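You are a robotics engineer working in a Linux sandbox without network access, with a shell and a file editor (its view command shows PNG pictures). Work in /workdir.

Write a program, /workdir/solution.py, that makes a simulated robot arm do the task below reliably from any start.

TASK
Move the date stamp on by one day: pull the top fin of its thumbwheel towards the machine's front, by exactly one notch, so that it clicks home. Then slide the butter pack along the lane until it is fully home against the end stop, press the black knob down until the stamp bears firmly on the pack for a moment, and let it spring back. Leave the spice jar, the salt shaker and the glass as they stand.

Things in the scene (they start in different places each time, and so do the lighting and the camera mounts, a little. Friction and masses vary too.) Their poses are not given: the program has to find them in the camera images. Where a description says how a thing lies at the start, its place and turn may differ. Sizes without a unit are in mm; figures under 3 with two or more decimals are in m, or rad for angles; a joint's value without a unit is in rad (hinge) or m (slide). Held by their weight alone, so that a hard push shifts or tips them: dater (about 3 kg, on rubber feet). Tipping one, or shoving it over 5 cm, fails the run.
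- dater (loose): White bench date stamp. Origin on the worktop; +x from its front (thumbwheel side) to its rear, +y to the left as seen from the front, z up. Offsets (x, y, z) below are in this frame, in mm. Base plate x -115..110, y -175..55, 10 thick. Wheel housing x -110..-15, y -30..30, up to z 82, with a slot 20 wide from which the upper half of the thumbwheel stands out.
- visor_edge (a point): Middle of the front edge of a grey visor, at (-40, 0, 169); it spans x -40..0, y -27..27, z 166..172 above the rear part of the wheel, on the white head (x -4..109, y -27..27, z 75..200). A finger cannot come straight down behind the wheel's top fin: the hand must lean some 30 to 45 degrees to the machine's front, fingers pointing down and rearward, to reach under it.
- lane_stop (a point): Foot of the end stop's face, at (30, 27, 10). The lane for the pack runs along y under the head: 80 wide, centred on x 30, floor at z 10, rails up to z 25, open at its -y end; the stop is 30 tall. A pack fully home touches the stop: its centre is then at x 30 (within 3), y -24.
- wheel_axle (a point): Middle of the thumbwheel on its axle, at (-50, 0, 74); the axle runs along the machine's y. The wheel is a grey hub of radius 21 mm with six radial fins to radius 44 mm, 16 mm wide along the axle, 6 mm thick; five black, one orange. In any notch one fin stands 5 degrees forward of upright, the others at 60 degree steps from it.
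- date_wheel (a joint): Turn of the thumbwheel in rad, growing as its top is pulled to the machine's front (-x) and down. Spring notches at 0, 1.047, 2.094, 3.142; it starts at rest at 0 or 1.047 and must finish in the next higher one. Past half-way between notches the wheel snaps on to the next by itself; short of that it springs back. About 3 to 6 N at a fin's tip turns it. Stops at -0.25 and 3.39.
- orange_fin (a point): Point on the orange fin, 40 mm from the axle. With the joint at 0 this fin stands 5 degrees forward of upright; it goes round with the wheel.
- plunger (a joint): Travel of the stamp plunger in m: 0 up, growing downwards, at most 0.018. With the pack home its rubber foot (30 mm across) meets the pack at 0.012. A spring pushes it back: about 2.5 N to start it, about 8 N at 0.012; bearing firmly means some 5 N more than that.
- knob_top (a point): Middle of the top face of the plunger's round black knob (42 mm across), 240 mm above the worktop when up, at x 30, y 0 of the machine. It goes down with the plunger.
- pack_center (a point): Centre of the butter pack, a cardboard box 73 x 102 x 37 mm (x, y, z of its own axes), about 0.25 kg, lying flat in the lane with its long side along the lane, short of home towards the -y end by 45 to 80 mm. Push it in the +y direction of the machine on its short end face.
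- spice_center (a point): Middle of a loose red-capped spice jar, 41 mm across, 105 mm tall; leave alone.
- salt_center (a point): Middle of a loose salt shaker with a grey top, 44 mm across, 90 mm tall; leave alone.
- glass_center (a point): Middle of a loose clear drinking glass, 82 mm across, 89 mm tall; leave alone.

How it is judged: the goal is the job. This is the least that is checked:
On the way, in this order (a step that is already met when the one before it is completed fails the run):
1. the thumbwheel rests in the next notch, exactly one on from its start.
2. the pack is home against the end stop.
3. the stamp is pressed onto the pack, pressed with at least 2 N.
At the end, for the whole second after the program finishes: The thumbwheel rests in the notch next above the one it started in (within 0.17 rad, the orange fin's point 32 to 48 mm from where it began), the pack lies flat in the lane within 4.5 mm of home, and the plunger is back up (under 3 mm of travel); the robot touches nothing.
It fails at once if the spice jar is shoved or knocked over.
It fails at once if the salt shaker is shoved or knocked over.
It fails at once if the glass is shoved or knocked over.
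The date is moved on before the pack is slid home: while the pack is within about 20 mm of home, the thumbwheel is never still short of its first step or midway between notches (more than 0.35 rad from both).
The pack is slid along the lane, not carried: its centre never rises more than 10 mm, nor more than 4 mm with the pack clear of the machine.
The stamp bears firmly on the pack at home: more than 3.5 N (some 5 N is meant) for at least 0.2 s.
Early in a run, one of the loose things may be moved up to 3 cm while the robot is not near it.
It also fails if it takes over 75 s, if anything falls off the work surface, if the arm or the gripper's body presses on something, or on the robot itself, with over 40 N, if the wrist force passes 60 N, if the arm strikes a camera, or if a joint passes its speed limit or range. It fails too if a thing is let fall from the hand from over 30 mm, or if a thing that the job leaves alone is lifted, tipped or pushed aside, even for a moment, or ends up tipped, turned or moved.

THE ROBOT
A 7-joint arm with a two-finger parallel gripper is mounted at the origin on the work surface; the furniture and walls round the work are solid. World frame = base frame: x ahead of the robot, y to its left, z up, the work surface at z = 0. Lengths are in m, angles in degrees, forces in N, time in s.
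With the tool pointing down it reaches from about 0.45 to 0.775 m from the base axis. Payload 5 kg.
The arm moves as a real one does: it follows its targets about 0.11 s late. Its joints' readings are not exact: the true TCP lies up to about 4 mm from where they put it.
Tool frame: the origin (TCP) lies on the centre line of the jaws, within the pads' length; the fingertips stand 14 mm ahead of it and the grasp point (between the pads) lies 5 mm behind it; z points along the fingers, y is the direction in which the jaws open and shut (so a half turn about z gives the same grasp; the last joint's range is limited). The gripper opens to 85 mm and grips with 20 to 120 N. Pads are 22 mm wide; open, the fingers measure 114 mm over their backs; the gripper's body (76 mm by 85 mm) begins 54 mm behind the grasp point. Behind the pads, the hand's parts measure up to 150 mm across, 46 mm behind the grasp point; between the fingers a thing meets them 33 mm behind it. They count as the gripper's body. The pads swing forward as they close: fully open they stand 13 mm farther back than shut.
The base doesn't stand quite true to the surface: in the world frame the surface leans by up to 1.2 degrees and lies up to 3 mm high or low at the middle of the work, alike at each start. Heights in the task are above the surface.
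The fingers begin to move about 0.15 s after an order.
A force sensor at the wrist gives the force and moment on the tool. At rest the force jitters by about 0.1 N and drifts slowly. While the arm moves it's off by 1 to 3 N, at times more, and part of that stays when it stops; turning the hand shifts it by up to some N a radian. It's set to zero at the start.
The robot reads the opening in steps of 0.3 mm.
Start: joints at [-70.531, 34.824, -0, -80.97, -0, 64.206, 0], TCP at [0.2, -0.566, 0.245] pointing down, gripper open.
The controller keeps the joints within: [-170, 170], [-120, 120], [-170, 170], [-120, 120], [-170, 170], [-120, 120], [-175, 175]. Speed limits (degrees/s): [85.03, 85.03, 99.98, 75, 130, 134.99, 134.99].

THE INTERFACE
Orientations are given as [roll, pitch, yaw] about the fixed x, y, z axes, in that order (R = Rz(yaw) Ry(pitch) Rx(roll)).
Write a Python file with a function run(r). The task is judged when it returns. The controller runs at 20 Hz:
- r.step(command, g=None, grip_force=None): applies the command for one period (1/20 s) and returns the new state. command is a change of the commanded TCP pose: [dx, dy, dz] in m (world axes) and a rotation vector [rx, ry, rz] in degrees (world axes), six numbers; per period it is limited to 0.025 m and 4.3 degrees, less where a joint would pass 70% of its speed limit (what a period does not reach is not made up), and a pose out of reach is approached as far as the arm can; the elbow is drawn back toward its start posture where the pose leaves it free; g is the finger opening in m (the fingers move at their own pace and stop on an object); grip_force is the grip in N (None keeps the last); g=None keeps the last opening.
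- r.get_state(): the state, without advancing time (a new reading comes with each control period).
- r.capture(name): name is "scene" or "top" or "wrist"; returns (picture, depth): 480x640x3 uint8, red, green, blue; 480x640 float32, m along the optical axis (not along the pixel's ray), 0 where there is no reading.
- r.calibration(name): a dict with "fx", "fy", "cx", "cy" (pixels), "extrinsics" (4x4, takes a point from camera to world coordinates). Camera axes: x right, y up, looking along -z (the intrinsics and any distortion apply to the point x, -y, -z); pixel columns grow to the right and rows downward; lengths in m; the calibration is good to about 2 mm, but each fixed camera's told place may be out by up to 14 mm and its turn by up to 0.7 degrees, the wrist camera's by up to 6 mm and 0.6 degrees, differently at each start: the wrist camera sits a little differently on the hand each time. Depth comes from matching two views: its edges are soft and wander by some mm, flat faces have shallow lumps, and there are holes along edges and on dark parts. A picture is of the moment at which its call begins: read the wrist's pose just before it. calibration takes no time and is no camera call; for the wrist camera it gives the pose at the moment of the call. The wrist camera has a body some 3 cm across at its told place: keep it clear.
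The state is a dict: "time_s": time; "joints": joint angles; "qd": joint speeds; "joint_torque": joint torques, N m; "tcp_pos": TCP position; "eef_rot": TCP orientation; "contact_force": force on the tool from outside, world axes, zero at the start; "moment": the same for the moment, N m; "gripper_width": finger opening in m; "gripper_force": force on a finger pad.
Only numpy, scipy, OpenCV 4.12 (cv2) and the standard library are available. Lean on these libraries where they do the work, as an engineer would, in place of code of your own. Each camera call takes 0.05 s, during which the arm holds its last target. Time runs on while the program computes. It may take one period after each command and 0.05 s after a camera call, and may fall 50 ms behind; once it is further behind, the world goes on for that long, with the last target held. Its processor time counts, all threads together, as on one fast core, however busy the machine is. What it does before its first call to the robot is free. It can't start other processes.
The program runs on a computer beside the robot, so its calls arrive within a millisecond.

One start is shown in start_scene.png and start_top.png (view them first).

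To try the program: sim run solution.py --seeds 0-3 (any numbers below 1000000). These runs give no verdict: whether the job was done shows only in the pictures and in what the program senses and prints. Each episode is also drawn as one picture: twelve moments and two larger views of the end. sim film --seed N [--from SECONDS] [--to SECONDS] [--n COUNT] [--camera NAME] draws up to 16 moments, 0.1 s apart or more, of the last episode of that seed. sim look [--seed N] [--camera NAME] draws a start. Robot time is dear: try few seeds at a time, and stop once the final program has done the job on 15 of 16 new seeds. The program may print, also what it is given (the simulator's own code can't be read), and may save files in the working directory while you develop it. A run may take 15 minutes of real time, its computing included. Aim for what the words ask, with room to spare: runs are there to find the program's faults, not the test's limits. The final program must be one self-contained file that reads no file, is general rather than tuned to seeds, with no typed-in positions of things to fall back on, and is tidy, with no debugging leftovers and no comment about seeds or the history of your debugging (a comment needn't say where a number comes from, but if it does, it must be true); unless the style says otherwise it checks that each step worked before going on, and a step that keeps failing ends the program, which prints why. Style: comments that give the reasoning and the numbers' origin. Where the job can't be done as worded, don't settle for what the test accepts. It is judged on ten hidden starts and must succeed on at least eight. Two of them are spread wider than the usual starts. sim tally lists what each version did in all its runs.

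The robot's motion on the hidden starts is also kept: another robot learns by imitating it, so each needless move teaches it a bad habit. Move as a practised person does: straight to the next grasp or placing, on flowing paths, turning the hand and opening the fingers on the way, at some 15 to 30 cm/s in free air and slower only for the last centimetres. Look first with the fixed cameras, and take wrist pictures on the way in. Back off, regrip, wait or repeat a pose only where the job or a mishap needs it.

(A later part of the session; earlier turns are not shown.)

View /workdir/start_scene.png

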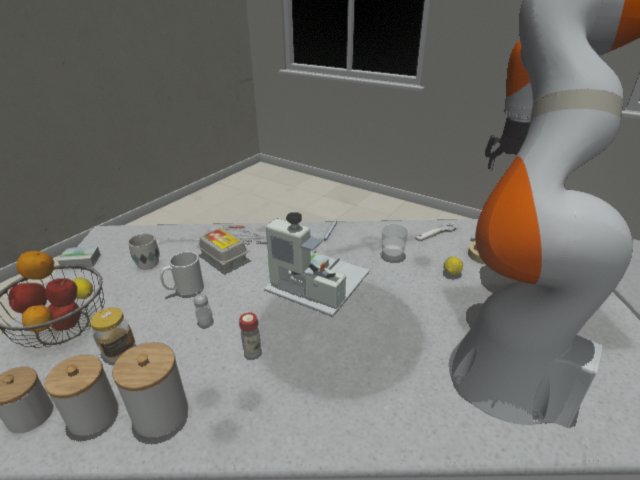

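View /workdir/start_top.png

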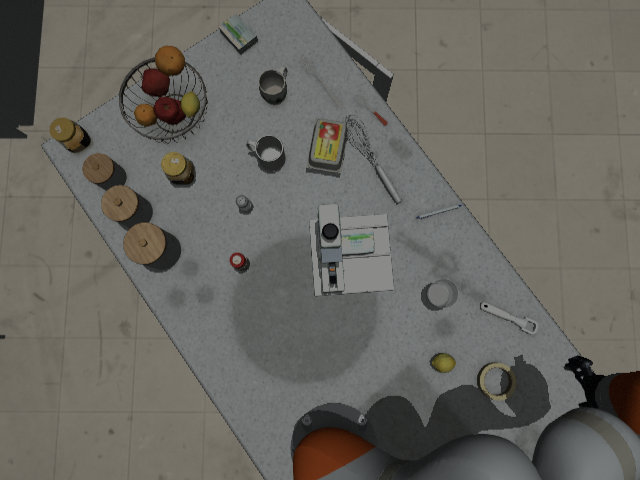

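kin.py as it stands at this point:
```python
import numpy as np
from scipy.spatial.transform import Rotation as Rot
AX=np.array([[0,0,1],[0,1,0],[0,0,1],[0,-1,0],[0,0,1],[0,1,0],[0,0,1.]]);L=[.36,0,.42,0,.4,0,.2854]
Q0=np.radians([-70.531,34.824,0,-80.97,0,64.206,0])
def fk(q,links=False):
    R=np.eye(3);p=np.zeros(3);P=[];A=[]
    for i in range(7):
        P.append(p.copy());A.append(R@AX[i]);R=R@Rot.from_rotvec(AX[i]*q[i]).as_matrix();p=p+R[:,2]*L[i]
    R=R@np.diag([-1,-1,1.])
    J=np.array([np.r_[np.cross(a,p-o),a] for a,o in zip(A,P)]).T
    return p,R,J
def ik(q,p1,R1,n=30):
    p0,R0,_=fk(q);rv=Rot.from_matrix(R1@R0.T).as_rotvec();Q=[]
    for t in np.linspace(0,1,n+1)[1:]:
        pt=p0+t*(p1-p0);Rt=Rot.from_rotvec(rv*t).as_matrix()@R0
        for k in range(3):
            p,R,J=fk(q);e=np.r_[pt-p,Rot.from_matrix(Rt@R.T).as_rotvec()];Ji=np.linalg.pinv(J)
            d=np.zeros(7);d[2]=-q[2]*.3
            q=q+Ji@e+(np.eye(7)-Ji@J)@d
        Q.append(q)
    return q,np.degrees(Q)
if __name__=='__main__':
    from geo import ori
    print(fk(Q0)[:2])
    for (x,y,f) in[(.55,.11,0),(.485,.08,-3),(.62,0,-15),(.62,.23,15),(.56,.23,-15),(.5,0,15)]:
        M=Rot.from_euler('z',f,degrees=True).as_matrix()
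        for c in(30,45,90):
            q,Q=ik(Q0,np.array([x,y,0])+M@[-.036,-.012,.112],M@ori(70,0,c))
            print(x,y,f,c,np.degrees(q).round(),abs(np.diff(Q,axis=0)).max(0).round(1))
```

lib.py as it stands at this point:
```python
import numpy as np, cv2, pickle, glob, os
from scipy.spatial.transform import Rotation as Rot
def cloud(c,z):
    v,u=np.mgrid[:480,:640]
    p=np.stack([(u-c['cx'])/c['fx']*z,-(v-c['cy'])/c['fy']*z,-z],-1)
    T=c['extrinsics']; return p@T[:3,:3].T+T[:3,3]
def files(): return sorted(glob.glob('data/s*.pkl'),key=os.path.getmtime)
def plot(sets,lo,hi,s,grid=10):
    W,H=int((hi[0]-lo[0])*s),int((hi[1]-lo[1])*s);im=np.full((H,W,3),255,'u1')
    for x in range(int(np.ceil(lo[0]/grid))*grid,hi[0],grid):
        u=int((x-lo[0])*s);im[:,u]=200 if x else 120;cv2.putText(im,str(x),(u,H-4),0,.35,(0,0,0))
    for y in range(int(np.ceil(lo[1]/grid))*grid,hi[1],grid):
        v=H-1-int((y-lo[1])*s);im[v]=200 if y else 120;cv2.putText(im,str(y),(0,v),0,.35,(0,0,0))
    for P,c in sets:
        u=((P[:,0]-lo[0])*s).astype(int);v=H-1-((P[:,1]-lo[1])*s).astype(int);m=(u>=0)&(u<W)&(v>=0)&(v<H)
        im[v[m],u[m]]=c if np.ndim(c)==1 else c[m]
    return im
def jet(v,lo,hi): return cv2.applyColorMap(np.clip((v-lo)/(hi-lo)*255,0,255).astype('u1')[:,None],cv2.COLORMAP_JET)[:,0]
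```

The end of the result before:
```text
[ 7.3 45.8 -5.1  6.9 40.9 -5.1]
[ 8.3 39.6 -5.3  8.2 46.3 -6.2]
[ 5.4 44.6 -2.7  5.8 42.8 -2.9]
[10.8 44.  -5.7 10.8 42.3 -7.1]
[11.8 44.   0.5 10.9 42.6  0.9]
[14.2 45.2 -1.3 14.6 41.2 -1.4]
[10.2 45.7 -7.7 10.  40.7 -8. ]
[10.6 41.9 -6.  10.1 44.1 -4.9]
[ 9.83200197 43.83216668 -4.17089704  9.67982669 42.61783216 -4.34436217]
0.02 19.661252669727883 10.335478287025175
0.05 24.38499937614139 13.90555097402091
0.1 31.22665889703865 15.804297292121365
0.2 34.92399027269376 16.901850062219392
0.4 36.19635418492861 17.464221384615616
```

```bash
cd /workdir; python3 -c "
import pickle
from kin import *
o,a,log,sh=pickle.load(open('ex/e1.pkl','rb'))
for name,m in dict(all=np.ones(7),q3=np.eye(7)[2],q234=np.array([0,1,1,1,0,0,0]),not1=np.array([0,1,1,1,1,1,1])).items():
 for k in(0,.002,.005,.01,.02,.05):
  q=Q0.copy();E=[]
  for c,s in log:
    Rt=Rot.from_euler('xyz',s['eef_rot'],degrees=True).as_matrix()
    for it in range(2):
        p,R,J=fk(q);Ji=np.linalg.pinv(J);q=q+Ji@np.r_[s['tcp_pos']-p,Rot.from_matrix(Rt@R.T).as_rotvec()]+(it==0)*k*(np.eye(7)-Ji@J)@(m*(Q0-q))
    E.append(abs(np.degrees(q)-s['joints']).max())
  print(name,k,np.max(E).round(1),np.mean(E).round(1))
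"
```

```text
all 0 5.5 2.4
all 0.002 6.5 3.7
all 0.005 10.3 5.4
all 0.01 15.4 7.5
all 0.02 19.7 10.3
all 0.05 24.4 13.9
q3 0 5.5 2.4
q3 0.002 3.6 1.4
q3 0.005 3.4 1.2
q3 0.01 6.9 3.3
q3 0.02 11.6 7.3
q3 0.05 25.8 13.4
q234 0 5.5 2.4
q234 0.002 3.2 1.3
q234 0.005 4.2 1.5
q234 0.01 8.1 4.1
q234 0.02 13.2 8.3
q234 0.05 28.2 14.1
not1 0 5.5 2.4
not1 0.002 6.5 3.0
not1 0.005 8.0 3.9
not1 0.01 10.4 5.0
not1 0.02 14.8 6.4
not1 0.05 24.1 8.5
```

```bash
cd /workdir; python3 -c "
import pickle,numpy as np
o,a,log,sh=pickle.load(open('ex/e1.pkl','rb'))
C=[];M=[];t0=None
for c,s in log:
    if t0 is not None:
        for k in range(round((s['time_s']-t0)/.05)-1):C.append(C[-1]);M.append(np.full(3,np.nan))
    t0=s['time_s'];C.append(c[:3]*1e3);M.append(s['tcp_pos']*1e3)
C=np.array(C);M=np.array(M)
for n in(3,4,5,6):
    A=np.stack([(C[8-i:len(C)-i]-C[8:]).ravel() for i in range(1,n)],1);b=(M[8:]-C[8:]).ravel();k=np.isfinite(b)
    h=np.linalg.lstsq(A[k],b[k],rcond=None)[0];print(1-h.sum(),h,abs(A[k]@h-b[k]).max())
"
cat > solution.py <<'E'
"""Date stamp: turn the thumbwheel on one notch, slide the pack home, press the knob.

All three jobs are done with the tips of the shut fingers.  Lengths are in mm, angles in
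degrees and forces in N.  Places are in the dater's own frame (x to its rear, y to its left,
z up), which the top camera finds roughly and wrist pictures refine on the way in.

The hand reaches under the visor from the lane's side, not from the front.  The wheel faces
the robot from about half a metre away, so a hand leaning 30 degrees to the front would mostly
put the wrist nearer to the shoulder than the elbow's stop allows.
"""
from collections import deque, namedtuple

import cv2
import numpy as np
from scipy import ndimage
from scipy.interpolate import CubicHermiteSpline, PchipInterpolator
from scipy.spatial.transform import Rotation

# ---- The robot ------------------------------------------------------------------------------
PERIOD = 0.05
TIP = np.array([0.0, 0.0, 14.0])     # shut fingertips in the tool frame (given)
PAD_HALF_WIDTH = 11.0                # pads are 22 wide (given)
PAD_EDGE = np.array([PAD_HALF_WIDTH, 0.0, 10.0])  # pads' far edge as the wrist camera sees it;
#                                      the 10 is a mean measured over several camera mountings
SHOULDER = np.array([0.0, 0.0, 360.0])  # these lengths (with upper arm 420, forearm 400)
WRIST_TO_TIP = 285.4 + TIP[2]           # reproduce the given start pose from its joint angles
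MIN_WRIST_REACH = 422.0              # 410 at the elbow's 120 degree stop, plus 2 degrees
TURN_RATE = 50.0                     # mean deg/s; peaks stay under the controller's 86
LAG_WEIGHTS = (0.3, 0.42, 0.28)      # fitted: the TCP is this mix of the 3 targets before the last
BUMP_FORCE = 12.0                    # well over the 1 to 3 N the sensor is off while moving
TRIES = 3

# ---- The dater (given, except the column and the rails' and stop's thickness: measured) ------
BOXES = np.array([
    [(-115, -175, 0), (110, 55, 10)],      # base plate
    [(-110, -30, 10), (-15, -10, 82)],     # wheel housing, right and left of its slot
    [(-110, 10, 10), (-15, 30, 82)],
    [(-40, -27, 166), (0, 27, 172)],       # visor
    [(-4, -27, 75), (109, 27, 200)],       # head
    [(74, -27, 10), (109, 27, 75)],        # column under the head
    [(-15, -175, 10), (-10, 27, 25)],      # rails
    [(70, -175, 10), (75, 27, 25)],
    [(-10, 27, 10), (70, 33, 40)],         # end stop
    [(-175, -235, -4), (170, 115, 0)],     # the worktop round it
], float)
AXLE_X, AXLE_Z = -50.0, 74.0
FIN_ANGLE, NOTCH_ANGLE = 5.0, 60.0   # top fin forward of upright; step between fins
LANE_X = 30.0
PACK_END_HOME = -75.0                # the pack's near end when home: -24 - 102 / 2
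KNOB_Z = 240.0

# ---- The wheel stroke -----------------------------------------------------------------------
# At this lean the upper knuckle passes 10 under the visor, while the wrist stays some 25 above
# the tallest thing it may pass over (the glass).
WHEEL_LEAN = 72.0
WHEEL_SWING = -10.0                  # wrist a little to the front: clears the head's corner
# Fingertips between the top fin (rear face at x -51) and the next one: 5 of air in front of the
# pads, whose lower edge is 13 below the fin's tip.  Much deeper, they would wedge between fins.
HOOK = np.array([-35.0, 1.0, 112.0])
# The wheel passes half-way with the tips at x -58.  At -73 the fin has slipped off under the
# pads and the following fin, once home, stands 4 clear behind them.
HALF_WAY = np.array([-58.0, 1.0, 111.0])
PULLED = np.array([-73.0, 1.0, 108.0])
PULL_FORCE = 18.0                    # three times what the wheel should need

# ---- The pack and the knob ------------------------------------------------------------------
PUSH_Z = 23.0                        # fingertips 10 above the lane's floor, low on the pack's end
PUSH_LEAN = 22.0                     # keeps the upper knuckle some 30 off the head at home
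FINGER_BACK = 10.5                   # how far the leaning finger's back leads the tips' centre
SEAT_FORCE = 5.0                     # over sliding friction; far too little to shift 3 kg on rubber
HOME_TOLERANCE = 3.0
PRESS_FORCE = 13.5                   # the spring's 8 plus 5 on the pack, and a little to spare
PRESS_HOLD = 0.5                     # s; at least 0.2 is asked

# A hand pose in the dater's frame.  The jaws face along y; `lean` tips the wrist from upright
# towards -y, `swing` then turns it about the vertical towards the rear.  `speed` (mm/s) is the
# mean speed of the leg that ends here.
Waypoint = namedtuple("Waypoint", "tip lean swing speed")


class Failure(Exception):
    """A step that cannot be done or keeps failing."""


class Frame:
    """A rigid frame: rotation and origin in the world."""

    def __init__(self, rotation, origin):
        self.rotation, self.origin = rotation, np.asarray(origin, float)

    def to_world(self, points):
        return self.rotation.apply(points) + self.origin

    def to_local(self, points):
        return self.rotation.apply(points - self.origin, inverse=True)


def euler(roll=0.0, pitch=0.0, yaw=0.0):
    return Rotation.from_euler("xyz", [roll, pitch, yaw], degrees=True)


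def hand_axis(lean, swing):
    """The way the fingers point."""
    return euler(180 + lean, 0, swing).apply([0.0, 0.0, 1.0])


def inside(points, low, high):
    return np.all((points > low) & (points < high), axis=-1)


def thin_out(points, count):
    return points[np.linspace(0, len(points) - 1, min(count, len(points))).astype(int)]


# ---- Seeing ---------------------------------------------------------------------------------
def rays(calibration, rows, columns):
    """World rays through pixels, scaled to unit depth."""
    x = (columns - calibration["cx"]) / calibration["fx"]
    y = (calibration["cy"] - rows) / calibration["fy"]
    return np.stack([x, y, -np.ones_like(x)], -1) @ calibration["extrinsics"][:3, :3].T


def point_cloud(calibration, depth, rows, columns):
    eye = calibration["extrinsics"][:3, 3]
    return 1000 * (eye + rays(calibration, rows, columns) * depth[rows, columns, None])


class DaterModel:
    """The dater's surface, with a voxel table of nearest surface points.

    The table is built before the robot is called, which makes a fit quick enough to be done
    in the control period after a picture, without halting the arm.
    """
    CELL = 2.5
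    LOW, HIGH = np.array([-185.0, -245.0, -20.0]), np.array([180.0, 125.0, 215.0])

    def __init__(self):
        points, normals = [], []
        for low, high in BOXES:
            for axis, side in [(0, -1), (0, 1), (1, -1), (1, 1), (2, 1)]:
                ticks = [np.arange(a + 1, b, 2.0) for a, b in zip(low, high)]
                ticks[axis] = [high[axis] if side > 0 else low[axis]]
                face = np.stack(np.meshgrid(*ticks), -1).reshape(-1, 3)
                normal = side * np.eye(3)[axis]
                hidden = inside((face + 0.5 * normal)[:, None], BOXES[:, 0], BOXES[:, 1])
                face = face[~hidden.any(axis=1) & (face[:, 2] >= 0)]
                points.append(face)
                normals.append(np.tile(normal, (len(face), 1)))
        self.points, self.normals = np.vstack(points), np.vstack(normals)
        self.shape = np.ceil((self.HIGH - self.LOW) / self.CELL).astype(int)
        owner = np.full(self.shape, -1, np.int32)
        owner[self.cells(self.points)] = np.arange(len(self.points))
        distance, nearest = ndimage.distance_transform_edt(owner < 0, self.CELL, return_indices=True)
        self.nearest = owner[tuple(nearest)]
        self.closeness = np.exp(-(distance / 6.0) ** 2).astype(np.float32)  # 6: the search's step

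    def cells(self, points):
        index = ((points - self.LOW) / self.CELL).astype(int)
        return tuple(np.moveaxis(np.clip(index, 0, self.shape - 1), -1, 0))

    def search(self, cloud, guess, shift, yaws):
        """The best frame on a grid round `guess`: +-`shift` sideways, +-7.5 in height."""
        local = guess.to_local(cloud)
        local = local[inside(local, self.LOW, self.HIGH)]
        raised = local[:, 2] > 25    # the raised parts fix the place, the flat ones the height
        local = np.vstack([thin_out(local[raised], 200), thin_out(local[~raised], 60)])
        across = np.arange(-shift, shift + 1, 7.5)
        shifts = np.stack(np.meshgrid(across, across, [-7.5, 0, 7.5]), -1).reshape(-1, 3)
        scores = np.array([
            self.closeness[self.cells(euler(yaw=-yaw).apply(local) - shifts[:, None])].sum(axis=1)
            for yaw in yaws])
        turn, move = np.unravel_index(scores.argmax(), scores.shape)
        rotation = guess.rotation * euler(yaw=yaws[turn])
        return Frame(rotation, guess.origin + rotation.apply(shifts[move]))

    def refine(self, cloud, eye, frame):
        """Point-to-plane ICP.  Returns the frame and the share of the raised points it explains."""
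        local = frame.to_local(cloud)
        pack = inside(local, (-8, -165, 14), (68, 20, 55))
        cloud = thin_out(cloud[inside(local, self.LOW, self.HIGH) & ~pack], 4000)
        for scale in (8, 6, 4, 3, 2, 2, 1.5, 1.5):    # down to twice the depth noise
            local = frame.to_local(cloud)
            index = self.nearest[self.cells(local)]
            normal, gap = self.normals[index], local - self.points[index]
            error = np.sum(gap * normal, axis=1)
            usable = np.sum((frame.to_local(eye) - local) * normal, axis=1) > 0
            usable &= np.linalg.norm(gap, axis=1) < 3 * scale
            weight = usable / (1 + (error / scale) ** 2) ** 2
            jacobian = np.c_[normal, np.cross(local, normal) / 100]   # turns as mm per 100 mm
            step = np.linalg.solve(jacobian.T * weight @ jacobian + np.eye(6),
                                   jacobian.T @ (weight * error))
            frame = Frame(frame.rotation * Rotation.from_rotvec(step[3:] / 100),
                          frame.to_world(step[:3]))
        raised = local[:, 2] > 25
        return frame, np.sum(usable & raised & (abs(error) < 4)) / max(raised.sum(), 100)


def find_dater(robot, model):
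    """The dater's frame from the top camera, good to 2 or 3 cm (the camera's mounting)."""
    calibration = robot.calibration("top")
    _, depth = robot.capture("top")
    rows, columns = np.nonzero(depth)
    cloud = point_cloud(calibration, depth, rows, columns)
    radius = np.hypot(cloud[:, 0], cloud[:, 1])
    near = (radius > 250) & (radius < 950)    # within reach, without the robot's own base

    # Level the cloud on the worktop; refitting on ever closer points sheds the things on it.
    sample, plane = thin_out(cloud[near], 4000), np.zeros(3)
    design = np.c_[sample[:, :2], np.ones(len(sample))]
    for band in (45, 20, 8, 5):
        on = abs(sample[:, 2] - design @ plane) < band
        plane = np.linalg.lstsq(design[on], sample[on, 2], rcond=None)[0]
    cloud[:, 2] -= cloud[:, :2] @ plane[:2] + plane[2]

    # Every sizeable patch at the height of the head's top is tried as the head.
    mask = np.zeros(depth.shape, np.uint8)
    mask[rows, columns] = near & (abs(cloud[:, 2] - 200) < 12)
    labels, count = ndimage.label(cv2.dilate(mask, np.ones((5, 5), np.uint8)))
    labels = (labels * mask)[rows, columns]
    eye, fits = 1000 * calibration["extrinsics"][:3, 3], []
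    for label in range(1, count + 1):
        patch = cloud[labels == label, :2].astype(np.float32)
        if len(patch) < 150:                  # the head's top is about 600 pixels
            continue
        centre, size, angle = cv2.minAreaRect(patch)
        around = cloud[np.linalg.norm(cloud[:, :2] - centre, axis=1) < 300]
        for yaw in angle + 90 * (size[0] < size[1]) + np.array([0, 180]):
            rotation = euler(yaw=yaw)         # the head's middle is at x 52
            guess = Frame(rotation, np.r_[centre, 0] - rotation.apply([52, 0, 0]))
            fits.append(model.refine(around, eye, model.search(around, guess, 15, (-5, 0, 5))))
    frame, quality = max(fits, key=lambda fit: fit[1], default=(None, 0))
    if quality < 0.3:
        raise Failure("the top camera does not show the dater")
    return frame


class WristView:
    """One wrist picture, taken in passing, and what it shows of the dater."""

    def __init__(self, arm, model, guess):
        tool = arm.measured_tool()
        calibration = arm.robot.calibration("wrist")
        picture, depth = arm.capture("wrist")
        if arm.camera_error is None:
            arm.camera_error = self.mounting_error(calibration, depth, tool)
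        # Every other pixel is plenty.  The fingers end 0.16 m from the camera.
        rows, columns = 2 * np.array(np.nonzero((depth[::2, ::2] > 0.165) & (depth[::2, ::2] < 0.8)))
        cloud = point_cloud(calibration, depth, rows, columns) - tool.rotation.apply(arm.camera_error)
        eye = 1000 * calibration["extrinsics"][:3, 3]
        # 52 covers the top camera's error plus a dater that has been moved by 3 cm.
        sparse = thin_out(cloud, 15000)
        self.frame, self.quality = model.refine(sparse, eye, model.search(sparse, guess, 52.5, (-4, 0, 4)))
        self.points, self.colours = self.frame.to_local(cloud), picture[rows, columns].astype(float)

    @staticmethod
    def mounting_error(calibration, depth, tool):
        """How far off the camera sees the shut pads, in the tool frame (its place is told to 6 mm)."""
        rows, columns = np.nonzero((depth > 0) & (depth < 0.18))
        points = tool.to_local(point_cloud(calibration, depth, rows, columns))
        hand = inside(points, (-5, -25, -25), (25, 25, 25))
        full_rows = np.flatnonzero(np.bincount(rows[hand], minlength=1) > 20)  # pads: 40 pixels wide
        if len(full_rows) < 20:
            raise Failure("the wrist camera does not show the shut fingers")
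        top = full_rows[0]
        column = np.median(columns[hand & (rows >= top) & (rows < top + 8)])
        side = hand & (abs(columns - column) < 10) & (rows > top + 5) & (rows < top + 25)
        # Depth is soft at edges, so the edge's ray is cut with the pads' flat side instead.
        eye = tool.to_local(1000 * calibration["extrinsics"][:3, 3])
        ray = tool.rotation.apply(rays(calibration, top - 0.5, column), inverse=True)
        return eye + ray * (np.median(points[side, 0]) - eye[0]) / ray[0] - PAD_EDGE

    def fin(self, angle):
        """Points on the fin that stands `angle` forward of upright: their x offsets and colours."""
        near = inside(self.points, (-105, -12, 84), (5, 10, 125))
        local = euler(pitch=angle).apply(self.points[near] - (AXLE_X, 0, AXLE_Z))
        on = inside(local, (-7, -12, 26), (7, 10, 43))
        return local[on, 0], self.colours[near][on]

    def notch(self):
        """The wheel's notch: 0, 1, or 2 once the orange fin has gone into the housing.

        None if fins are not seen at both of their resting places.
        """
        fins = [self.fin(FIN_ANGLE + notch * NOTCH_ANGLE)[1] for notch in (0, 1)]
        if min(map(len, fins)) < 8:
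            return None
        for notch, colours in enumerate(fins):
            red, green, blue = colours.T      # ratios hold in shadow too
            if np.mean((red > 30) & (red > 1.4 * green) & (red > 2 * blue)) > 0.25:
                return notch
        return 2

    def pack_end(self):
        """The y of the pack's near end face, or None if it is out of sight."""
        face = inside(self.points, (LANE_X - 28, -175, 18), (LANE_X + 28, -60, 41))
        return np.median(self.points[face, 1]) if face.sum() >= 25 else None


# ---- Moving ---------------------------------------------------------------------------------
class Arm:
    """Moves the fingertips along smooth paths that can be planned afresh without a halt."""

    def __init__(self, robot):
        self.robot, self.state = robot, robot.get_state()
        self.camera_error = None
        self.target = self.previous = self.measured_tool()
        self.history = deque([self.target.origin] * 4, maxlen=4)

    def measured_tool(self):
        return Frame(euler(*self.state["eef_rot"]), 1000 * self.state["tcp_pos"])

    def force(self, frame):
        return frame.rotation.apply(self.state["contact_force"], inverse=True)

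    def tip(self, frame):
        return frame.to_local(self.measured_tool().to_world(TIP))

    def capture(self, name):
        self.history.append(self.target.origin)      # the target is held for a period
        return self.robot.capture(name)

    @staticmethod
    def pose(frame, tool):
        """A tool frame as (tip x, y, z, lean, pitch, swing) in `frame`."""
        roll, pitch, yaw = (frame.rotation.inv() * tool.rotation).as_euler("xyz", degrees=True)
        return np.r_[frame.to_local(tool.to_world(TIP)), roll % 360 - 180, pitch, yaw]

    def step(self, frame, pose):
        rotation = frame.rotation * euler(180 + pose[3], pose[4], pose[5])
        tool = Frame(rotation, frame.to_world(pose[:3]) - rotation.apply(TIP))
        turn = (rotation * self.target.rotation.inv()).as_rotvec(degrees=True)
        self.state = self.robot.step(np.r_[(tool.origin - self.target.origin) / 1000, turn],
                                     g=0.0, grip_force=40.0)
        self.previous, self.target = self.target, tool
        self.history.append(tool.origin)

    def halt(self, frame):
        """Stop where the hand is, dropping the part of the path it still lags behind."""
        self.step(frame, self.pose(frame, self.measured_tool()))
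        self.previous = self.target

    def move(self, frame, waypoints, legs=None, limit=BUMP_FORCE):
        """Follow a path through `waypoints`, starting at the present velocity.

        With `legs`, return after that many, still moving, for the next move to carry on.
        Returns False, halted, if the force changes by more than `limit`.
        """
        start = self.pose(frame, self.target)
        knots = np.array([start] + [np.r_[w.tip, w.lean, 0, w.swing] for w in waypoints])
        change = np.diff(knots, axis=0)
        durations = np.maximum(np.linalg.norm(change[:, :3], axis=1) / [w.speed for w in waypoints],
                               np.linalg.norm(change[:, 3:], axis=1) / TURN_RATE)
        periods = np.r_[0, np.cumsum(np.maximum(np.round(durations / PERIOD), 3))].astype(int)
        # Monotone slopes: no coordinate swings out beyond its waypoints, so clearances hold.
        slopes = PchipInterpolator(periods, knots)(periods, 1)
        slopes[0], slopes[-1] = start - self.pose(frame, self.previous), 0
        path = CubicHermiteSpline(periods, knots, slopes)
        rest = self.force(frame)
        for period in range(1, periods[legs or -1] + 1):
            self.step(frame, path(period))
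            if np.linalg.norm(self.force(frame) - rest) > limit:
                self.halt(frame)
                return False
        return True

    def travel(self, frame, waypoints, legs=None):
        """A move through free air, where any contact is a fault."""
        if not self.move(frame, waypoints, legs):
            raise Failure("the hand met something on its way")

    def creep(self, frame, velocity):
        """One period at `velocity` (mm/s in `frame`)."""
        self.step(frame, self.pose(frame, self.target) + np.r_[velocity, 0, 0, 0] * PERIOD)


# ---- The job --------------------------------------------------------------------------------
class Job:
    def __init__(self, robot, model):
        self.model = model
        self.frame = find_dater(robot, model)
        self.arm = Arm(robot)

    def look(self, read, what):
        """Refit the dater from a wrist picture and return `read(view)`, retrying while it is None."""
        for _ in range(TRIES):
            view = WristView(self.arm, self.model, self.frame)
            if view.quality > 0.5:            # a right fit explains about 0.8 of the points
                self.frame = view.frame
                reading = read(view)
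                if reading is not None:
                    return reading
            # Come to rest a little farther off, from where more is in view.
            pose = self.arm.pose(self.frame, self.arm.target)
            self.arm.travel(self.frame, [Waypoint(pose[:3] + (0, -15, 20), pose[3], pose[5], 60)])
        raise Failure(f"the wrist camera does not show {what}")

    def swing_for(self, tip):
        """The preferred swing, or as much more to the rear as keeps the elbow off its stop."""
        for swing in np.arange(WHEEL_SWING, 35, 0.5):
            wrist = self.frame.to_world(tip - WRIST_TO_TIP * hand_axis(WHEEL_LEAN, swing))
            if np.linalg.norm(wrist - SHOULDER) > MIN_WRIST_REACH:
                return swing
        raise Failure("the dater stands too close to the robot's base")

    def way_in(self, hook):
        """Along the fingers' own axis to `hook`: far look, near look, 3 cm short, hooked."""
        swing = self.swing_for(hook)
        axis = hand_axis(WHEEL_LEAN, swing)
        return [Waypoint(hook - 290 * axis, WHEEL_LEAN - 12, swing, 230),
                Waypoint(hook - 130 * axis, WHEEL_LEAN, swing, 210),
                Waypoint(hook - 30 * axis, WHEEL_LEAN, swing, 150),
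                Waypoint(hook, WHEEL_LEAN, swing, 60)]

    @staticmethod
    def way_to_lane(pack_end):
        """Over the pack (for a look), then down 10 behind its end.

        The hand comes down almost upright, as its lower knuckle would else reach out towards
        the glass at the height of its rim.  The finger's back then leads the tips by 15.
        """
        y = pack_end - 25
        return [Waypoint((LANE_X - 15, max(y + 20, -140), 95), 28, 0, 170),
                Waypoint((LANE_X, y, 55), 10, 0, 150),
                Waypoint((LANE_X, y, PUSH_Z), 8, 0, 90)]

    def pull_fin(self, fin_offset):
        """Hook behind the top fin, pull it forward, and draw out to where the wheel is in view."""
        hook, half_way, pulled = (point + (fin_offset, 0, 0) for point in (HOOK, HALF_WAY, PULLED))
        stroke = [Waypoint(point, WHEEL_LEAN, self.swing_for(point), 50) for point in (half_way, pulled)]
        if self.arm.move(self.frame, self.way_in(hook)[2:]):
            self.arm.move(self.frame, stroke, limit=PULL_FORCE)
        # Straight out sideways, so that no fin is dragged back; also the way out of a jam.
        pose = self.arm.pose(self.frame, self.arm.target)
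        out = [Waypoint(pose[:3] + (0, -22, 6), WHEEL_LEAN, pose[5], 90),
               Waypoint(pose[:3] + (5, -65, 18), WHEEL_LEAN - 8, pose[5], 150)]
        self.arm.move(self.frame, out + self.way_to_lane(self.pack_end), legs=2, limit=2 * PULL_FORCE)

    def turn_wheel(self):
        def start_notch(view):
            self.pack_end = view.pack_end()
            return view.notch() if view.notch() in (0, 1) and self.pack_end is not None else None

        def top_fin_offset(view):
            # Seen from the side the fit is weakest along x, so the fin itself is measured.
            offsets, _ = view.fin(FIN_ANGLE)
            return np.median(offsets) if len(offsets) >= 8 else None

        self.arm.travel(self.frame, self.way_in(HOOK), legs=1)
        goal = self.look(start_notch, "the orange fin and the pack") + 1
        for _ in range(TRIES):
            self.arm.travel(self.frame, self.way_in(HOOK)[1:], legs=1)
            self.pull_fin(self.look(top_fin_offset, "the top fin"))
            notch = self.look(WristView.notch, "the wheel resting in a notch")
            if notch == goal:
                print(f"the wheel rests in notch {goal}")
                return
            if notch > goal:
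                raise Failure("the wheel went on by more than one notch")
        raise Failure("the wheel does not click on")

    def push_to_stop(self, pack_end):
        """Slide the pack briskly to 6 short of home, then feel for the stop."""
        arm, frame = self.arm, self.frame
        home = PACK_END_HOME - FINGER_BACK
        slide = [Waypoint((LANE_X, home - 6, PUSH_Z), PUSH_LEAN, 0, 80),
                 Waypoint((LANE_X, home + 6, PUSH_Z), PUSH_LEAN, 0, 10)]
        arm.travel(frame, self.way_to_lane(pack_end)[1:] + slide, legs=2)
        if not arm.move(frame, slide, legs=1):
            return
        sliding = arm.force(frame)[1]
        while sliding - arm.force(frame)[1] < SEAT_FORCE and arm.tip(frame)[1] < home + 8:
            arm.creep(frame, (0, 12, 0))

    @staticmethod
    def way_to_knob():
        """Up beside the head (for a look at the pack), over the knob's rim, to 6 above it."""
        return [Waypoint((LANE_X, -105, 115), PUSH_LEAN - 2, 0, 170),
                Waypoint((LANE_X, -72, KNOB_Z + 5), 8, 0, 230),
                Waypoint((LANE_X, -22, KNOB_Z + 28), 1, 0, 170),
                Waypoint((LANE_X, 0, KNOB_Z + 6), 0, 0, 80)]

    def slide_pack(self):
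        for _ in range(TRIES):
            self.arm.travel(self.frame, self.way_to_lane(self.pack_end), legs=1)
            self.push_to_stop(self.look(WristView.pack_end, "the pack"))
            # Unload backwards before rising, or the finger would lift the pack's end.
            pose = self.arm.pose(self.frame, self.arm.target)
            release = Waypoint(pose[:3] + (0, -8, 4), pose[3], 0, 50)
            self.arm.move(self.frame, [release] + self.way_to_knob(), legs=2, limit=3 * BUMP_FORCE)
            self.pack_end = self.look(WristView.pack_end, "the pack")
            if abs(self.pack_end - PACK_END_HOME) < HOME_TOLERANCE:
                print(f"the pack is home: its end is at y {self.pack_end:.1f}")
                return
        raise Failure("the pack does not go home")

    def press_knob(self):
        arm, frame = self.arm, self.frame
        arm.travel(frame, self.way_to_knob()[1:])
        rest = arm.force(frame)[2]
        while arm.force(frame)[2] - rest < PRESS_FORCE and arm.tip(frame)[2] > KNOB_Z - 22:
            arm.creep(frame, (0, 0, -8))
        for _ in range(round(PRESS_HOLD / PERIOD)):
            arm.creep(frame, (0, 0, 0))
        arm.move(frame, [Waypoint((LANE_X, 0, KNOB_Z + 35), 0, 0, 70)], limit=3 * BUMP_FORCE)


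def run(r):
    model = DaterModel()
    try:
        job = Job(r, model)
        job.turn_wheel()
        job.slide_pack()
        job.press_knob()
    except Failure as failure:
        print(f"stopped: {failure}")
E
cat > off1.py <<'E'
from lib import *
import time, solution as S
t=time.time();M=S.DaterModel();print('model',time.time()-t)
class R:
    def __init__(s,d):s.d=d
    def calibration(s,n):return s.d[n][0]
    def capture(s,n):return s.d[n][1:]
    def get_state(s):return s.d['state']
orig=M.refine
def ref(*a):
    f,q=orig(*a);print('   q %.2f'%q,end='');return f,q
M.refine=ref
F=[]
for f in files():
    d=pickle.load(open(f,'rb'));t=time.process_time();fr=S.find_dater(R(d),M);F.append(fr)
    print(f,fr.origin.round(1),fr.rotation.as_euler('xyz',degrees=True).round(1),'%.3f'%(time.process_time()-t))
o,a,log,sh=pickle.load(open('ex/e1.pkl','rb'))
for dx,dy in((0,0),(35,-35),(-40,20)):
  for tag,s,c,p,z in sh:
    arm=S.Arm(R({'state':s,'wrist':(c,p,z)}));t=time.process_time()
    v=S.WristView(arm,M,S.Frame(F[0].rotation,F[0].origin+[dx,dy,0]));t=time.process_time()-t
    print(tag,arm.camera_error.round(1),v.frame.to_world([-50,0,110]).round(1),v.frame.rotation.as_euler('xyz',degrees=True).round(1),v.notch(),[len(v.fin(a)[0]) for a in(5,65)],np.median(v.fin(5)[0]).round(1),v.pack_end(),'%.3f'%t)
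E
python3 off1.py 2>&1 | grep -v Warn
```

```text
-0.23404264204843406 [0.54055427 0.69348837] 2.82610943353642
-0.005500920736113635 [0.35739984 0.3574699  0.29063118] 0.917646185463191
0.03071462180072182 [0.33743946 0.38008265 0.15617979 0.09558347] 0.5303806132012756
0.03135959931870669 [0.34044125 0.38526969 0.16195915 0.05232546 0.02864484] 0.5276041015583997
  return _methods._mean(a, axis=axis, dtype=dtype,
  ret = ret.dtype.type(ret / rcount)
model 0.23043179512023926
   q 0.14   q 0.60data/s0_858.pkl [5.759e+02 1.425e+02 3.000e-01] [ -0.1  -0.1 -11.6] 0.169
   q 0.56   q 0.17data/s1_962.pkl [ 4.991e+02  2.370e+02 -1.000e-01] [-0.2  0.  11.3] 0.185
   q 0.13   q 0.60data/s2_957.pkl [ 6.102e+02  1.164e+02 -1.000e-01] [-0.  -0.1 -9.3] 0.189
   q 0.55   q 0.10data/s3_959.pkl [ 5.608e+02  7.520e+01 -2.000e-01] [-0.  -0.1  4.2] 0.192
   q 0.14   q 0.54data/s4_963.pkl [599.8  55.8  -0. ] [-0.1  0.1 -7.1] 0.188
   q 0.17   q 0.59data/s5_991.pkl [4.832e+02 8.820e+01 1.000e-01] [-0.  0. -5.] 0.177
   q 0.12   q 0.46data/s6_994.pkl [5.452e+02 8.600e+00 1.000e-01] [ 0.  -0.1 -2.3] 0.178
   q 0.19   q 0.54data/s7_997.pkl [589.  197.5   0. ] [ 0.  -0.1 -6.2] 0.161
   q 0.78mov [-3.9  2.  -2.3] [513.8 152.5 108.1] [ -0.4   0.3 -10.7] 1 [17, 32] -2.1 -133.62025789995766 0.099
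   q 0.90mov [-3.8  2.4 -2.6] [514.8 152.4 107. ] [ -0.3   0.3 -10.9] 1 [16, 32] -1.6 -133.20799820605464 0.113
   q 0.88mov [-3.8  2.7 -2.4] [517.1 151.6 106.5] [ -0.4   0.3 -10.9] 1 [27, 42] -2.2 -133.17684856301562 0.076
   q 0.91a [-3.9  2.6 -3.1] [516.7 151.8 105.7] [ -0.3   0.2 -10.9] 1 [72, 12] -0.1 -132.0173188048362 0.055
   q 0.92mov [-3.9  2.7 -2.4] [515.8 151.4 105.7] [ -0.3   0.2 -10.9] None [24, 0] 1.6 None 0.042
   q 0.90b [-3.8  3.  -2.6] [515.8 151.1 106. ] [  0.    0.2 -11. ] None [0, 0] nan None 0.100
   q 0.81c [-3.9  2.7 -2.3] [522.9 148.3 106.7] [ -0.3   0.5 -10.8] 1 [143, 11] -5.7 -132.73729188755294 0.110
   q 0.77d [-3.9  2.7 -2.4] [515.9 149.3 108.2] [ -0.2   0.6 -10.7] None [0, 0] nan -133.30100099376304 0.097
   q 0.85e [-3.8  2.7 -3.2] [521.9 150.1 106.7] [ -0.2   0.6 -10.9] None [0, 20] nan -132.83117936534526 0.109
   q 0.77f [-3.9  2.7 -2.4] [524.6 152.2 106.7] [ -0.2   0.6 -10.2] None [0, 0] nan -107.32521481889114 0.103
   q 0.80mov [-3.9  2.  -2.3] [513.8 152.6 108.1] [ -0.4   0.3 -10.7] 1 [17, 32] -2.0 -133.58594657327654 0.049
   q 0.91mov [-3.8  2.4 -2.6] [514.8 152.4 107. ] [ -0.3   0.3 -10.9] 1 [16, 32] -1.6 -133.17748942197545 0.057
   q 0.91mov [-3.8  2.7 -2.4] [515.2 152.1 106.5] [ -0.4   0.3 -11. ] 1 [26, 43] -0.5 -133.1569725632055 0.057
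   q 0.91a [-3.9  2.6 -3.1] [516.3 151.9 105.6] [ -0.3   0.2 -10.9] 1 [73, 9] 0.3 -131.95454773082167 0.049
   q 0.92mov [-3.9  2.7 -2.4] [515.7 151.4 105.8] [ -0.3   0.2 -10.9] None [24, 0] 1.7 None 0.050
   q 0.90b [-3.8  3.  -2.6] [515.7 151.1 106. ] [  0.    0.2 -10.9] None [0, 0] nan None 0.110
   q 0.87c [-3.9  2.7 -2.3] [515.4 149.8 106.8] [ -0.3   0.4 -10.8] None [184, 2] 1.7 -132.97863706157457 0.127
   q 0.89d [-3.9  2.7 -2.4] [516.  149.3 108.1] [ -0.2   0.6 -10.7] None [0, 0] nan -133.23704117612533 0.096
   q 0.88e [-3.8  2.7 -3.2] [519.  150.8 106.7] [ -0.2   0.6 -10.9] None [1, 28] -6.4 -133.07702841149097 0.124
   q 0.74f [-3.9  2.7 -2.4] [535.4 145.2 106.6] [ -0.2   0.6 -10.2] None [0, 0] nan -114.02491514797676 0.101
   q 0.81mov [-3.9  2.  -2.3] [513.8 152.6 108.1] [ -0.4   0.3 -10.7] 1 [16, 32] -1.8 -133.5903970004493 0.048
   q 0.91mov [-3.8  2.4 -2.6] [514.8 152.4 106.9] [ -0.3   0.3 -10.9] 1 [16, 32] -1.6 -133.19225789625875 0.056
   q 0.90mov [-3.8  2.7 -2.4] [515.2 152.1 106.5] [ -0.4   0.3 -11. ] 1 [26, 43] -0.5 -133.20235489451605 0.061
   q 0.91a [-3.9  2.6 -3.1] [516.3 151.9 105.6] [ -0.3   0.2 -10.9] 1 [73, 9] 0.4 -131.9902504763379 0.054
   q 0.92mov [-3.9  2.7 -2.4] [515.7 151.4 105.8] [ -0.3   0.3 -10.9] None [24, 0] 1.7 None 0.046
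   q 0.90b [-3.8  3.  -2.6] [515.7 151.1 106. ] [ -0.    0.2 -10.9] None [0, 0] nan None 0.103
   q 0.84c [-3.9  2.7 -2.3] [515.2 149.9 106.8] [ -0.3   0.5 -10.8] None [185, 2] 2.0 -132.95876183886784 0.126
   q 0.80d [-3.9  2.7 -2.4] [515.8 149.3 108.1] [ -0.2   0.6 -10.7] None [0, 0] nan -133.26711580410074 0.081
   q 0.86e [-3.8  2.7 -3.2] [517.6 150.9 106.7] [ -0.2   0.6 -10.9] None [2, 34] -6.0 -132.97594299677945 0.126
   q 0.76f [-3.9  2.7 -2.4] [525.4 155.7 106.6] [ -0.2   0.6 -12.7] None [0, 0] nan -141.9052384790126 0.094
```

```bash
cd /workdir; python3 - <<'E'
s=open('solution.py').read()
def rep(a,b):
    global s
    assert s.count(a)==1,(s.count(a),a); s=s.replace(a,b)
rep('''        self.closeness = np.exp(-(distance / 6.0) ** 2).astype(np.float32)  # 6: the search's step
''','''        # About as blurred as the search's step, and padded so that no shift leaves the table.
        self.closeness = np.pad(np.exp(-(distance / 6.0) ** 2).astype(np.float32), self.MARGIN)
''')
rep('''    CELL = 2.5
''','''    CELL = 2.5
    MARGIN = 21    # cells: the top camera's error plus a dater that has been moved by 3 cm
''')
a=s.index('    def search(self');b=s.index('    def refine(self')
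s=s[:a]+'''    def search(self, cloud, guess):
        """The best frame on a grid round `guess`: +-52 sideways, +-7.5 in height, +-5 degrees."""
        local = guess.to_local(cloud)
        local = local[inside(local, self.LOW, self.HIGH)]
        raised = local[:, 2] > 25    # the raised parts fix the place, the flat ones the height
        local = np.vstack([thin_out(local[raised], 300), thin_out(local[~raised], 80)])
        across, yaws = np.arange(-self.MARGIN, self.MARGIN + 1, 3), (-5, 0, 5)
        shifts = np.stack(np.meshgrid(across, across, [-3, 0, 3]), -1).reshape(-1, 3)
        offsets = np.ravel_multi_index((self.MARGIN - shifts).T, self.closeness.shape)
        scores = []
        for yaw in yaws:
            cells = np.ravel_multi_index(self.cells(euler(yaw=-yaw).apply(local)), self.closeness.shape)
            scores.append(self.closeness.take(cells + offsets[:, None]).sum(axis=1))
        turn, move = np.unravel_index(np.argmax(scores), np.shape(scores))
        rotation = guess.rotation * euler(yaw=yaws[turn])
        return Frame(rotation, guess.origin + rotation.apply(shifts[move] * self.CELL))

'''+s[b:]
rep("model.search(around, guess, 15, (-5, 0, 5))","model.search(around, guess)")
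rep("& ~pack], 4000)","& ~pack], 3000)")
rep('''    rows, columns = np.nonzero(depth)
    cloud = point_cloud(calibration, depth, rows, columns)
    radius''','''    rows, columns = np.nonzero((depth > 0) & (depth < 1.7))    # the floor is farther off
    cloud = point_cloud(calibration, depth, rows, columns)
    radius''')
rep('''    """One wrist picture, taken in passing, and what it shows of the dater."""

    def __init__(self, arm, model, guess):''','''    """One wrist picture, taken in passing, and what it shows of the dater.

    With `afresh` the dater may be centimetres from `guess`, else only millimetres.
    """

    def __init__(self, arm, model, guess, afresh):''')
a=s.index('        # 52 covers the top');b=s.index('    @staticmethod\n    def mounting_error')
s=s[:a]+'''        sparse = thin_out(cloud, 12000)
        self.frame, self.quality = model.refine(sparse, eye, model.search(sparse, guess) if afresh else guess)
        self.points, self.colours = self.frame.to_local(cloud), picture[rows, columns]
        if afresh:
            self.align_on_top_fin()

    def align_on_top_fin(self):
        """Seen from the side, few faces fix x; so x is taken from the fin that is to be hooked."""
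        fin = self.points[inside(self.points, (-72, -12, 104), (-36, 10, 120))]  # above its neighbours
        if len(fin) < MIN_FIN_POINTS:
            self.quality = 0
            return
        expected = AXLE_X - (fin[:, 2] - AXLE_Z) * np.tan(np.radians(FIN_ANGLE))
        shift = np.array([np.median(fin[:, 0] - expected), 0, 0])
        self.frame = Frame(self.frame.rotation, self.frame.to_world(shift))
        self.points = self.points - shift

'''+s[b:]
rep('''    def fin(self, angle):
        """Points on the fin that stands `angle` forward of upright: their x offsets and colours."""''','''    def fin_colours(self, angle):
        """Colours of the points where a fin would be if it stood `angle` forward of upright."""''')
rep('''        on = inside(local, (-7, -12, 26), (7, 10, 43))
        return local[on, 0], self.colours[near][on]''','''        return self.colours[near][inside(local, (-7, -12, 24), (7, 10, 44))].astype(float)''')
rep("self.fin(FIN_ANGLE + notch * NOTCH_ANGLE)[1]","self.fin_colours(FIN_ANGLE + notch * NOTCH_ANGLE)")
rep("if min(map(len, fins)) < 8:","if min(map(len, fins)) < MIN_FIN_POINTS:")
rep("LANE_X = 30.0\n","MIN_FIN_POINTS = 6                   # a fin gives about 25 from the farthest look\nLANE_X = 30.0\n")
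rep('def look(self, read, what):','def look(self, read, what, afresh=False):')
rep('WristView(self.arm, self.model, self.frame)','WristView(self.arm, self.model, self.frame, afresh)')
rep('''    def way_in(self, hook):
        """Along the fingers' own axis to `hook`: far look, near look, 3 cm short, hooked."""
        swing = self.swing_for(hook)''','''    def way_in(self):
        """Along the fingers' own axis to the wheel: far look, near look, 3 cm short, hooked."""
        swing = self.swing_for(HOOK)''')
s=s.replace("Waypoint(hook","Waypoint(HOOK").replace("way_in(HOOK)","way_in()").replace("way_in(hook)","way_in()")
rep("def pull_fin(self, fin_offset):","def pull_fin(self):")
rep("        hook, half_way, pulled = (point + (fin_offset, 0, 0) for point in (HOOK, HALF_WAY, PULLED))\n","")
rep("in (half_way, pulled)]","in (HALF_WAY, PULLED)]")
a=s.index('        def top_fin_offset');b=s.index('        self.arm.travel(self.frame, self.way_in(), legs=1)')
s=s[:a]+s[b:]
rep('"the orange fin and the pack")','"the orange fin and the pack", afresh=True)')
rep('''            self.pull_fin(self.look(top_fin_offset, "the top fin"))''','''            self.look(lambda view: True, "the top fin", afresh=True)
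            self.pull_fin()''')
rep("LAG_WEIGHTS = (0.3, 0.42, 0.28)      # fitted: the TCP is this mix of the 3 targets before the last\n","")
rep("        self.history = deque([self.target.origin] * 4, maxlen=4)\n","")
rep('''    def capture(self, name):
        self.history.append(self.target.origin)      # the target is held for a period
        return self.robot.capture(name)

''','')
rep("        self.history.append(tool.origin)\n","")
rep("arm.capture(","arm.robot.capture(")
rep("deque, ","")
open('solution.py','w').write(s)
s=open('off1.py').read()
s=s.replace("[dx,dy,0]));","[dx,dy,0]),True);").replace("[len(v.fin(a)[0]) for a in(5,65)],np.median(v.fin(5)[0]).round(1)","[len(v.fin_colours(a)) for a in(5,65)]").replace("in sh:","in sh[:5]:")
open('off1.py','w').write(s)
E
python3 off1.py 2>&1 | grep -v Warn
cat > off2.py <<'E'
# kinematic dry run: ideal perception, model controller
import numpy as np, sys, solution as S, kin, geo
from scipy.spatial.transform import Rotation as Rot
from multiprocessing import Pool
LIM=np.array([85,85,100,75,130,135,135.]);RNG=np.array([170,120,170,120,170,120,175.])
HAND=np.vstack([geo.link((7.5,-30),(26.5,-38),7,13.5),geo.link((7.5,2),(26.5,-38),6,7),geo.link((25.5,-37),(55,-74),7,13.5),geo.link((55,-74),(30,-94),7,13.5),geo.link((7.5,-30),(9,-50),6,13),geo.link((9,-50),(13,-88),6,19.5),
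  geo.cyl(38,43,-160,-70),geo.cyl(53,53,-230,-160),geo.boxpts((51,-27,-149),(91,13,-109),8),geo.boxpts((-11,-7.3,-24),(11,7.3,14),4)])
class R:
    def __init__(s,F):
        s.q=kin.Q0.copy();s.p,s.R,_=kin.fk(s.q);s.F=F;s.log=[];s.t=0
    def get_state(s):
        tip=s.F.to_local(1e3*s.p+s.R@S.TIP);f=np.zeros(3)
        if tip[2]<40: f[1]=-5*max(0,tip[1]+85.5)
        if abs(tip[1])<20 and 200<tip[2]<228: f[2]=8+5*(228-tip[2])
        return dict(tcp_pos=s.p.copy(),eef_rot=Rot.from_matrix(s.R).as_euler('xyz',degrees=True),contact_force=s.F.rotation.apply(f),time_s=s.t)
    def step(s,c,g=None,grip_force=None):
        s.p=s.p+c[:3];s.R=Rot.from_rotvec(c[3:],degrees=True).as_matrix()@s.R;q0=s.q.copy();s.t+=.05
        for it in range(2):
            p,Rr,J=kin.fk(s.q);Ji=np.linalg.pinv(J);d=np.zeros(7);d[2]=-.004*s.q[2]*(it==0)
            s.q=s.q+Ji@np.r_[s.p-p,Rot.from_matrix(s.R@Rr.T).as_rotvec()]+(np.eye(7)-Ji@J)@d
        H=s.F.to_local(HAND@s.R.T+1e3*s.p);tip=s.F.to_local(1e3*s.p+s.R@S.TIP)
        cl=geo.sd(H,geo.BOX[:4]+geo.BOX[5:]).min() if np.linalg.norm(tip)<330 else 99
        far=H[:,1]<-245
        s.log.append(np.r_[np.degrees(s.q),abs(np.degrees(s.q-q0))*20/LIM,cl,np.linalg.norm(c[:3])*20,np.linalg.norm(c[3:]),H[far,2].min() if far.any() else 999,tip])
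        return s.get_state()
def one(a):
    x,y,f,pe=a;F=S.Frame(S.euler(yaw=f),[x,y,0]);r=R(F)
    S.find_dater=lambda *a:F
    class V:
        n=0
        def __init__(s,*a):s.frame=F;s.quality=1;V.n+=1
        def notch(s):return int(V.n>2)
        def pack_end(s):return pe if V.n<5 else -75
    S.WristView=V;S.print=lambda *a:None
    try:
        j=S.Job(r,None);j.turn_wheel();j.slide_pack();j.press_knob();e=''
    except S.Failure as ex:e=str(ex)
    L=np.array(r.log) if r.log else np.zeros((1,21));k=L[:,7:14].max(1).argmax()
    return L,'%4d %4d %4d t %.1f spd %.2f (j%d t=%.1f) q4 %.0f..%.0f q6 %.0f..%.0f rng %.0f clear %.1f v %.2f rot %.1f low %.0f sw %s %s'%(x,y,f,r.t,L[:,7:14].max(),L[k,7:14].argmax()+1,k/20,L[:,3].min(),L[:,3].max(),L[:,5].min(),L[:,5].max(),(RNG-abs(L[:,:7])).min(),L[:,14].min(),L[:,15].max(),L[:,16].max(),L[:,17].min(),'' if e else j.swing_for(S.HOOK),e)
if __name__=='__main__':
    A=[(550,115,0,-140)]+[(x,y,f,-155) for x in(445,480,620,665) for y in(-50,0,230,280) for f in(-20,-12,12,20) if not((x in(480,620))^(y in(0,230))) and not((x in(480,620))^(abs(f)==12))]
    for L,t in Pool(4).map(one,A):print(t)
E
OMP_NUM_THREADS=1 python3 off2.py
```

```text
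model 0.20745277404785156
   q 0.15   q 0.61data/s0_858.pkl [5.753e+02 1.424e+02 3.000e-01] [ -0.1  -0.1 -11.3] 0.124
   q 0.54   q 0.16data/s1_962.pkl [ 4.987e+02  2.373e+02 -2.000e-01] [-0.1 -0.  11.1] 0.128
   q 0.06   q 0.60data/s2_957.pkl [ 6.101e+02  1.165e+02 -1.000e-01] [-0.1 -0.2 -9.2] 0.112
   q 0.53   q 0.11data/s3_959.pkl [5.609e+02 7.620e+01 1.000e-01] [-0.1 -0.2  3.9] 0.113
   q 0.14   q 0.57data/s4_963.pkl [6.002e+02 5.460e+01 3.000e-01] [ -0.1  -0.  -10.6] 0.125
   q 0.19   q 0.56data/s5_991.pkl [4.816e+02 8.990e+01 1.000e-01] [-0.   0.  -4.5] 0.112
   q 0.11   q 0.48data/s6_994.pkl [544.5  10.1   0. ] [ 0.  -0.1 -1.9] 0.113
   q 0.20   q 0.55data/s7_997.pkl [ 5.883e+02  1.974e+02 -2.000e-01] [ 0.  -0.1 -5.9] 0.113
   q 0.81mov [-3.9  2.  -2.3] [511.8 153.  108. ] [ -0.4   0.3 -10.8] 1 [22, 32] -133.5222317998764 0.047
   q 0.90mov [-3.8  2.4 -2.6] [513.1 152.7 107.1] [ -0.3   0.3 -10.9] 1 [19, 39] -133.16344813041405 0.047
   q 0.89mov [-3.8  2.7 -2.4] [514.5 152.3 106.5] [ -0.4   0.2 -11. ] 1 [31, 52] -133.19891766011597 0.046
   q 0.91a [-3.9  2.6 -3.1] [516.6 151.9 105.7] [ -0.3   0.2 -10.9] 1 [89, 21] -132.0043812740537 0.045
   q 0.92mov [-3.9  2.7 -2.4] [517.5 151.  105.8] [ -0.3   0.2 -10.9] None [39, 2] None 0.034
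   q 0.81mov [-3.9  2.  -2.3] [511.8 153.  108. ] [ -0.4   0.3 -10.8] 1 [22, 32] -133.52480113146441 0.046
   q 0.90mov [-3.8  2.4 -2.6] [513.1 152.7 107. ] [ -0.3   0.3 -10.9] 1 [19, 39] -133.14786129210418 0.037
   q 0.90mov [-3.8  2.7 -2.4] [514.5 152.3 106.5] [ -0.4   0.3 -11. ] 1 [31, 52] -133.16544715295004 0.022
   q 0.91a [-3.9  2.6 -3.1] [516.6 151.8 105.7] [ -0.3   0.2 -10.9] 1 [89, 21] -132.0607310196377 0.018
   q 0.92mov [-3.9  2.7 -2.4] [517.5 150.9 105.8] [ -0.2   0.3 -10.9] None [39, 2] None 0.021
   q 0.81mov [-3.9  2.  -2.3] [511.8 153.  108. ] [ -0.4   0.3 -10.8] 1 [22, 32] -133.5136885871285 0.018
   q 0.90mov [-3.8  2.4 -2.6] [513.1 152.7 107. ] [ -0.3   0.3 -10.9] 1 [19, 39] -133.15385354902108 0.019
   q 0.90mov [-3.8  2.7 -2.4] [514.5 152.3 106.5] [ -0.4   0.3 -11. ] 1 [31, 52] -133.17193456798233 0.018
   q 0.90a [-3.9  2.6 -3.1] [516.6 151.8 105.7] [ -0.3   0.2 -10.9] 1 [89, 21] -132.0317232038536 0.022
   q 0.91mov [-3.9  2.7 -2.4] [517.5 151.  105.8] [ -0.2   0.3 -10.9] None [39, 2] None 0.017
 550  115    0 t 13.9 spd 0.56 (j1 t=6.2) q4 -108..-80 q6 42..79 rng 12 clear 8.4 v 0.30 rot 3.2 low 131 sw -10.0 
 445  -50  -20 t 13.4 spd 0.51 (j1 t=5.5) q4 -118..-81 q6 31..81 rng 2 clear 7.6 v 0.27 rot 3.6 low 91 sw -9.5 
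 445  -50   20 t 14.0 spd 0.66 (j4 t=2.4) q4 -104..-38 q6 48..119 rng 1 clear 7.6 v 0.26 rot 3.6 low 91 sw -10.0 
 445  280  -20 t 14.8 spd 1.08 (j1 t=6.8) q4 -130..-81 q6 11..68 rng -10 clear 5.8 v 0.30 rot 3.0 low 91 sw 16.0 
 445  280   20 t 14.7 spd 0.51 (j1 t=6.3) q4 -113..-81 q6 38..78 rng 7 clear 7.6 v 0.31 rot 2.8 low 91 sw -10.0 
 480    0  -12 t 13.6 spd 0.50 (j1 t=5.2) q4 -118..-81 q6 35..81 rng 2 clear 7.6 v 0.29 rot 3.5 low 91 sw -10.0 
 480    0   12 t 13.9 spd 0.43 (j4 t=1.2) q4 -98..-58 q6 46..103 rng 17 clear 7.6 v 0.27 rot 3.6 low 91 sw -10.0 
 480  230  -12 t 14.5 spd 0.73 (j1 t=6.5) q4 -121..-81 q6 23..68 rng -1 clear 7.6 v 0.30 rot 2.8 low 91 sw 1.0 
 480  230   12 t 14.5 spd 0.52 (j1 t=6.1) q4 -113..-81 q6 38..77 rng 7 clear 7.6 v 0.30 rot 2.8 low 91 sw -10.0 
 620    0  -12 t 13.9 spd 0.51 (j4 t=5.4) q4 -99..-67 q6 48..79 rng 21 clear 7.6 v 0.30 rot 2.9 low 91 sw -10.0 
 620    0   12 t 14.1 spd 0.98 (j4 t=1.7) q4 -82..-16 q6 62..119 rng 1 clear 7.6 v 0.32 rot 3.2 low 91 sw -10.0 
 620  230  -12 t 14.7 spd 0.65 (j1 t=6.2) q4 -112..-57 q6 21..78 rng 8 clear 7.6 v 0.30 rot 2.8 low 91 sw -10.0 
 620  230   12 t 14.8 spd 0.56 (j4 t=6.3) q4 -89..-56 q6 54..84 rng 31 clear 7.6 v 0.31 rot 2.8 low 91 sw -10.0 
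 665  -50  -20 t 13.8 spd 0.57 (j4 t=5.3) q4 -95..-55 q6 47..79 rng 25 clear 7.6 v 0.30 rot 2.8 low 91 sw -10.0 
 665  -50   20 t 14.3 spd 1092.28 (j2 t=3.2) q4 -8639..3266 q6 -4211..1583 rng -8646 clear 7.6 v 0.33 rot 3.1 low 91 sw -10.0 
 665  280  -20 t 15.0 spd 2.43 (j7 t=6.2) q4 -121..-39 q6 7..87 rng -1 clear 7.6 v 0.30 rot 2.8 low 91 sw -10.0 
 665  280   20 t 15.2 spd 0.74 (j4 t=6.8) q4 -88..-35 q6 63..96 rng 24 clear 7.6 v 0.32 rot 2.8 low 91 sw -10.0
```

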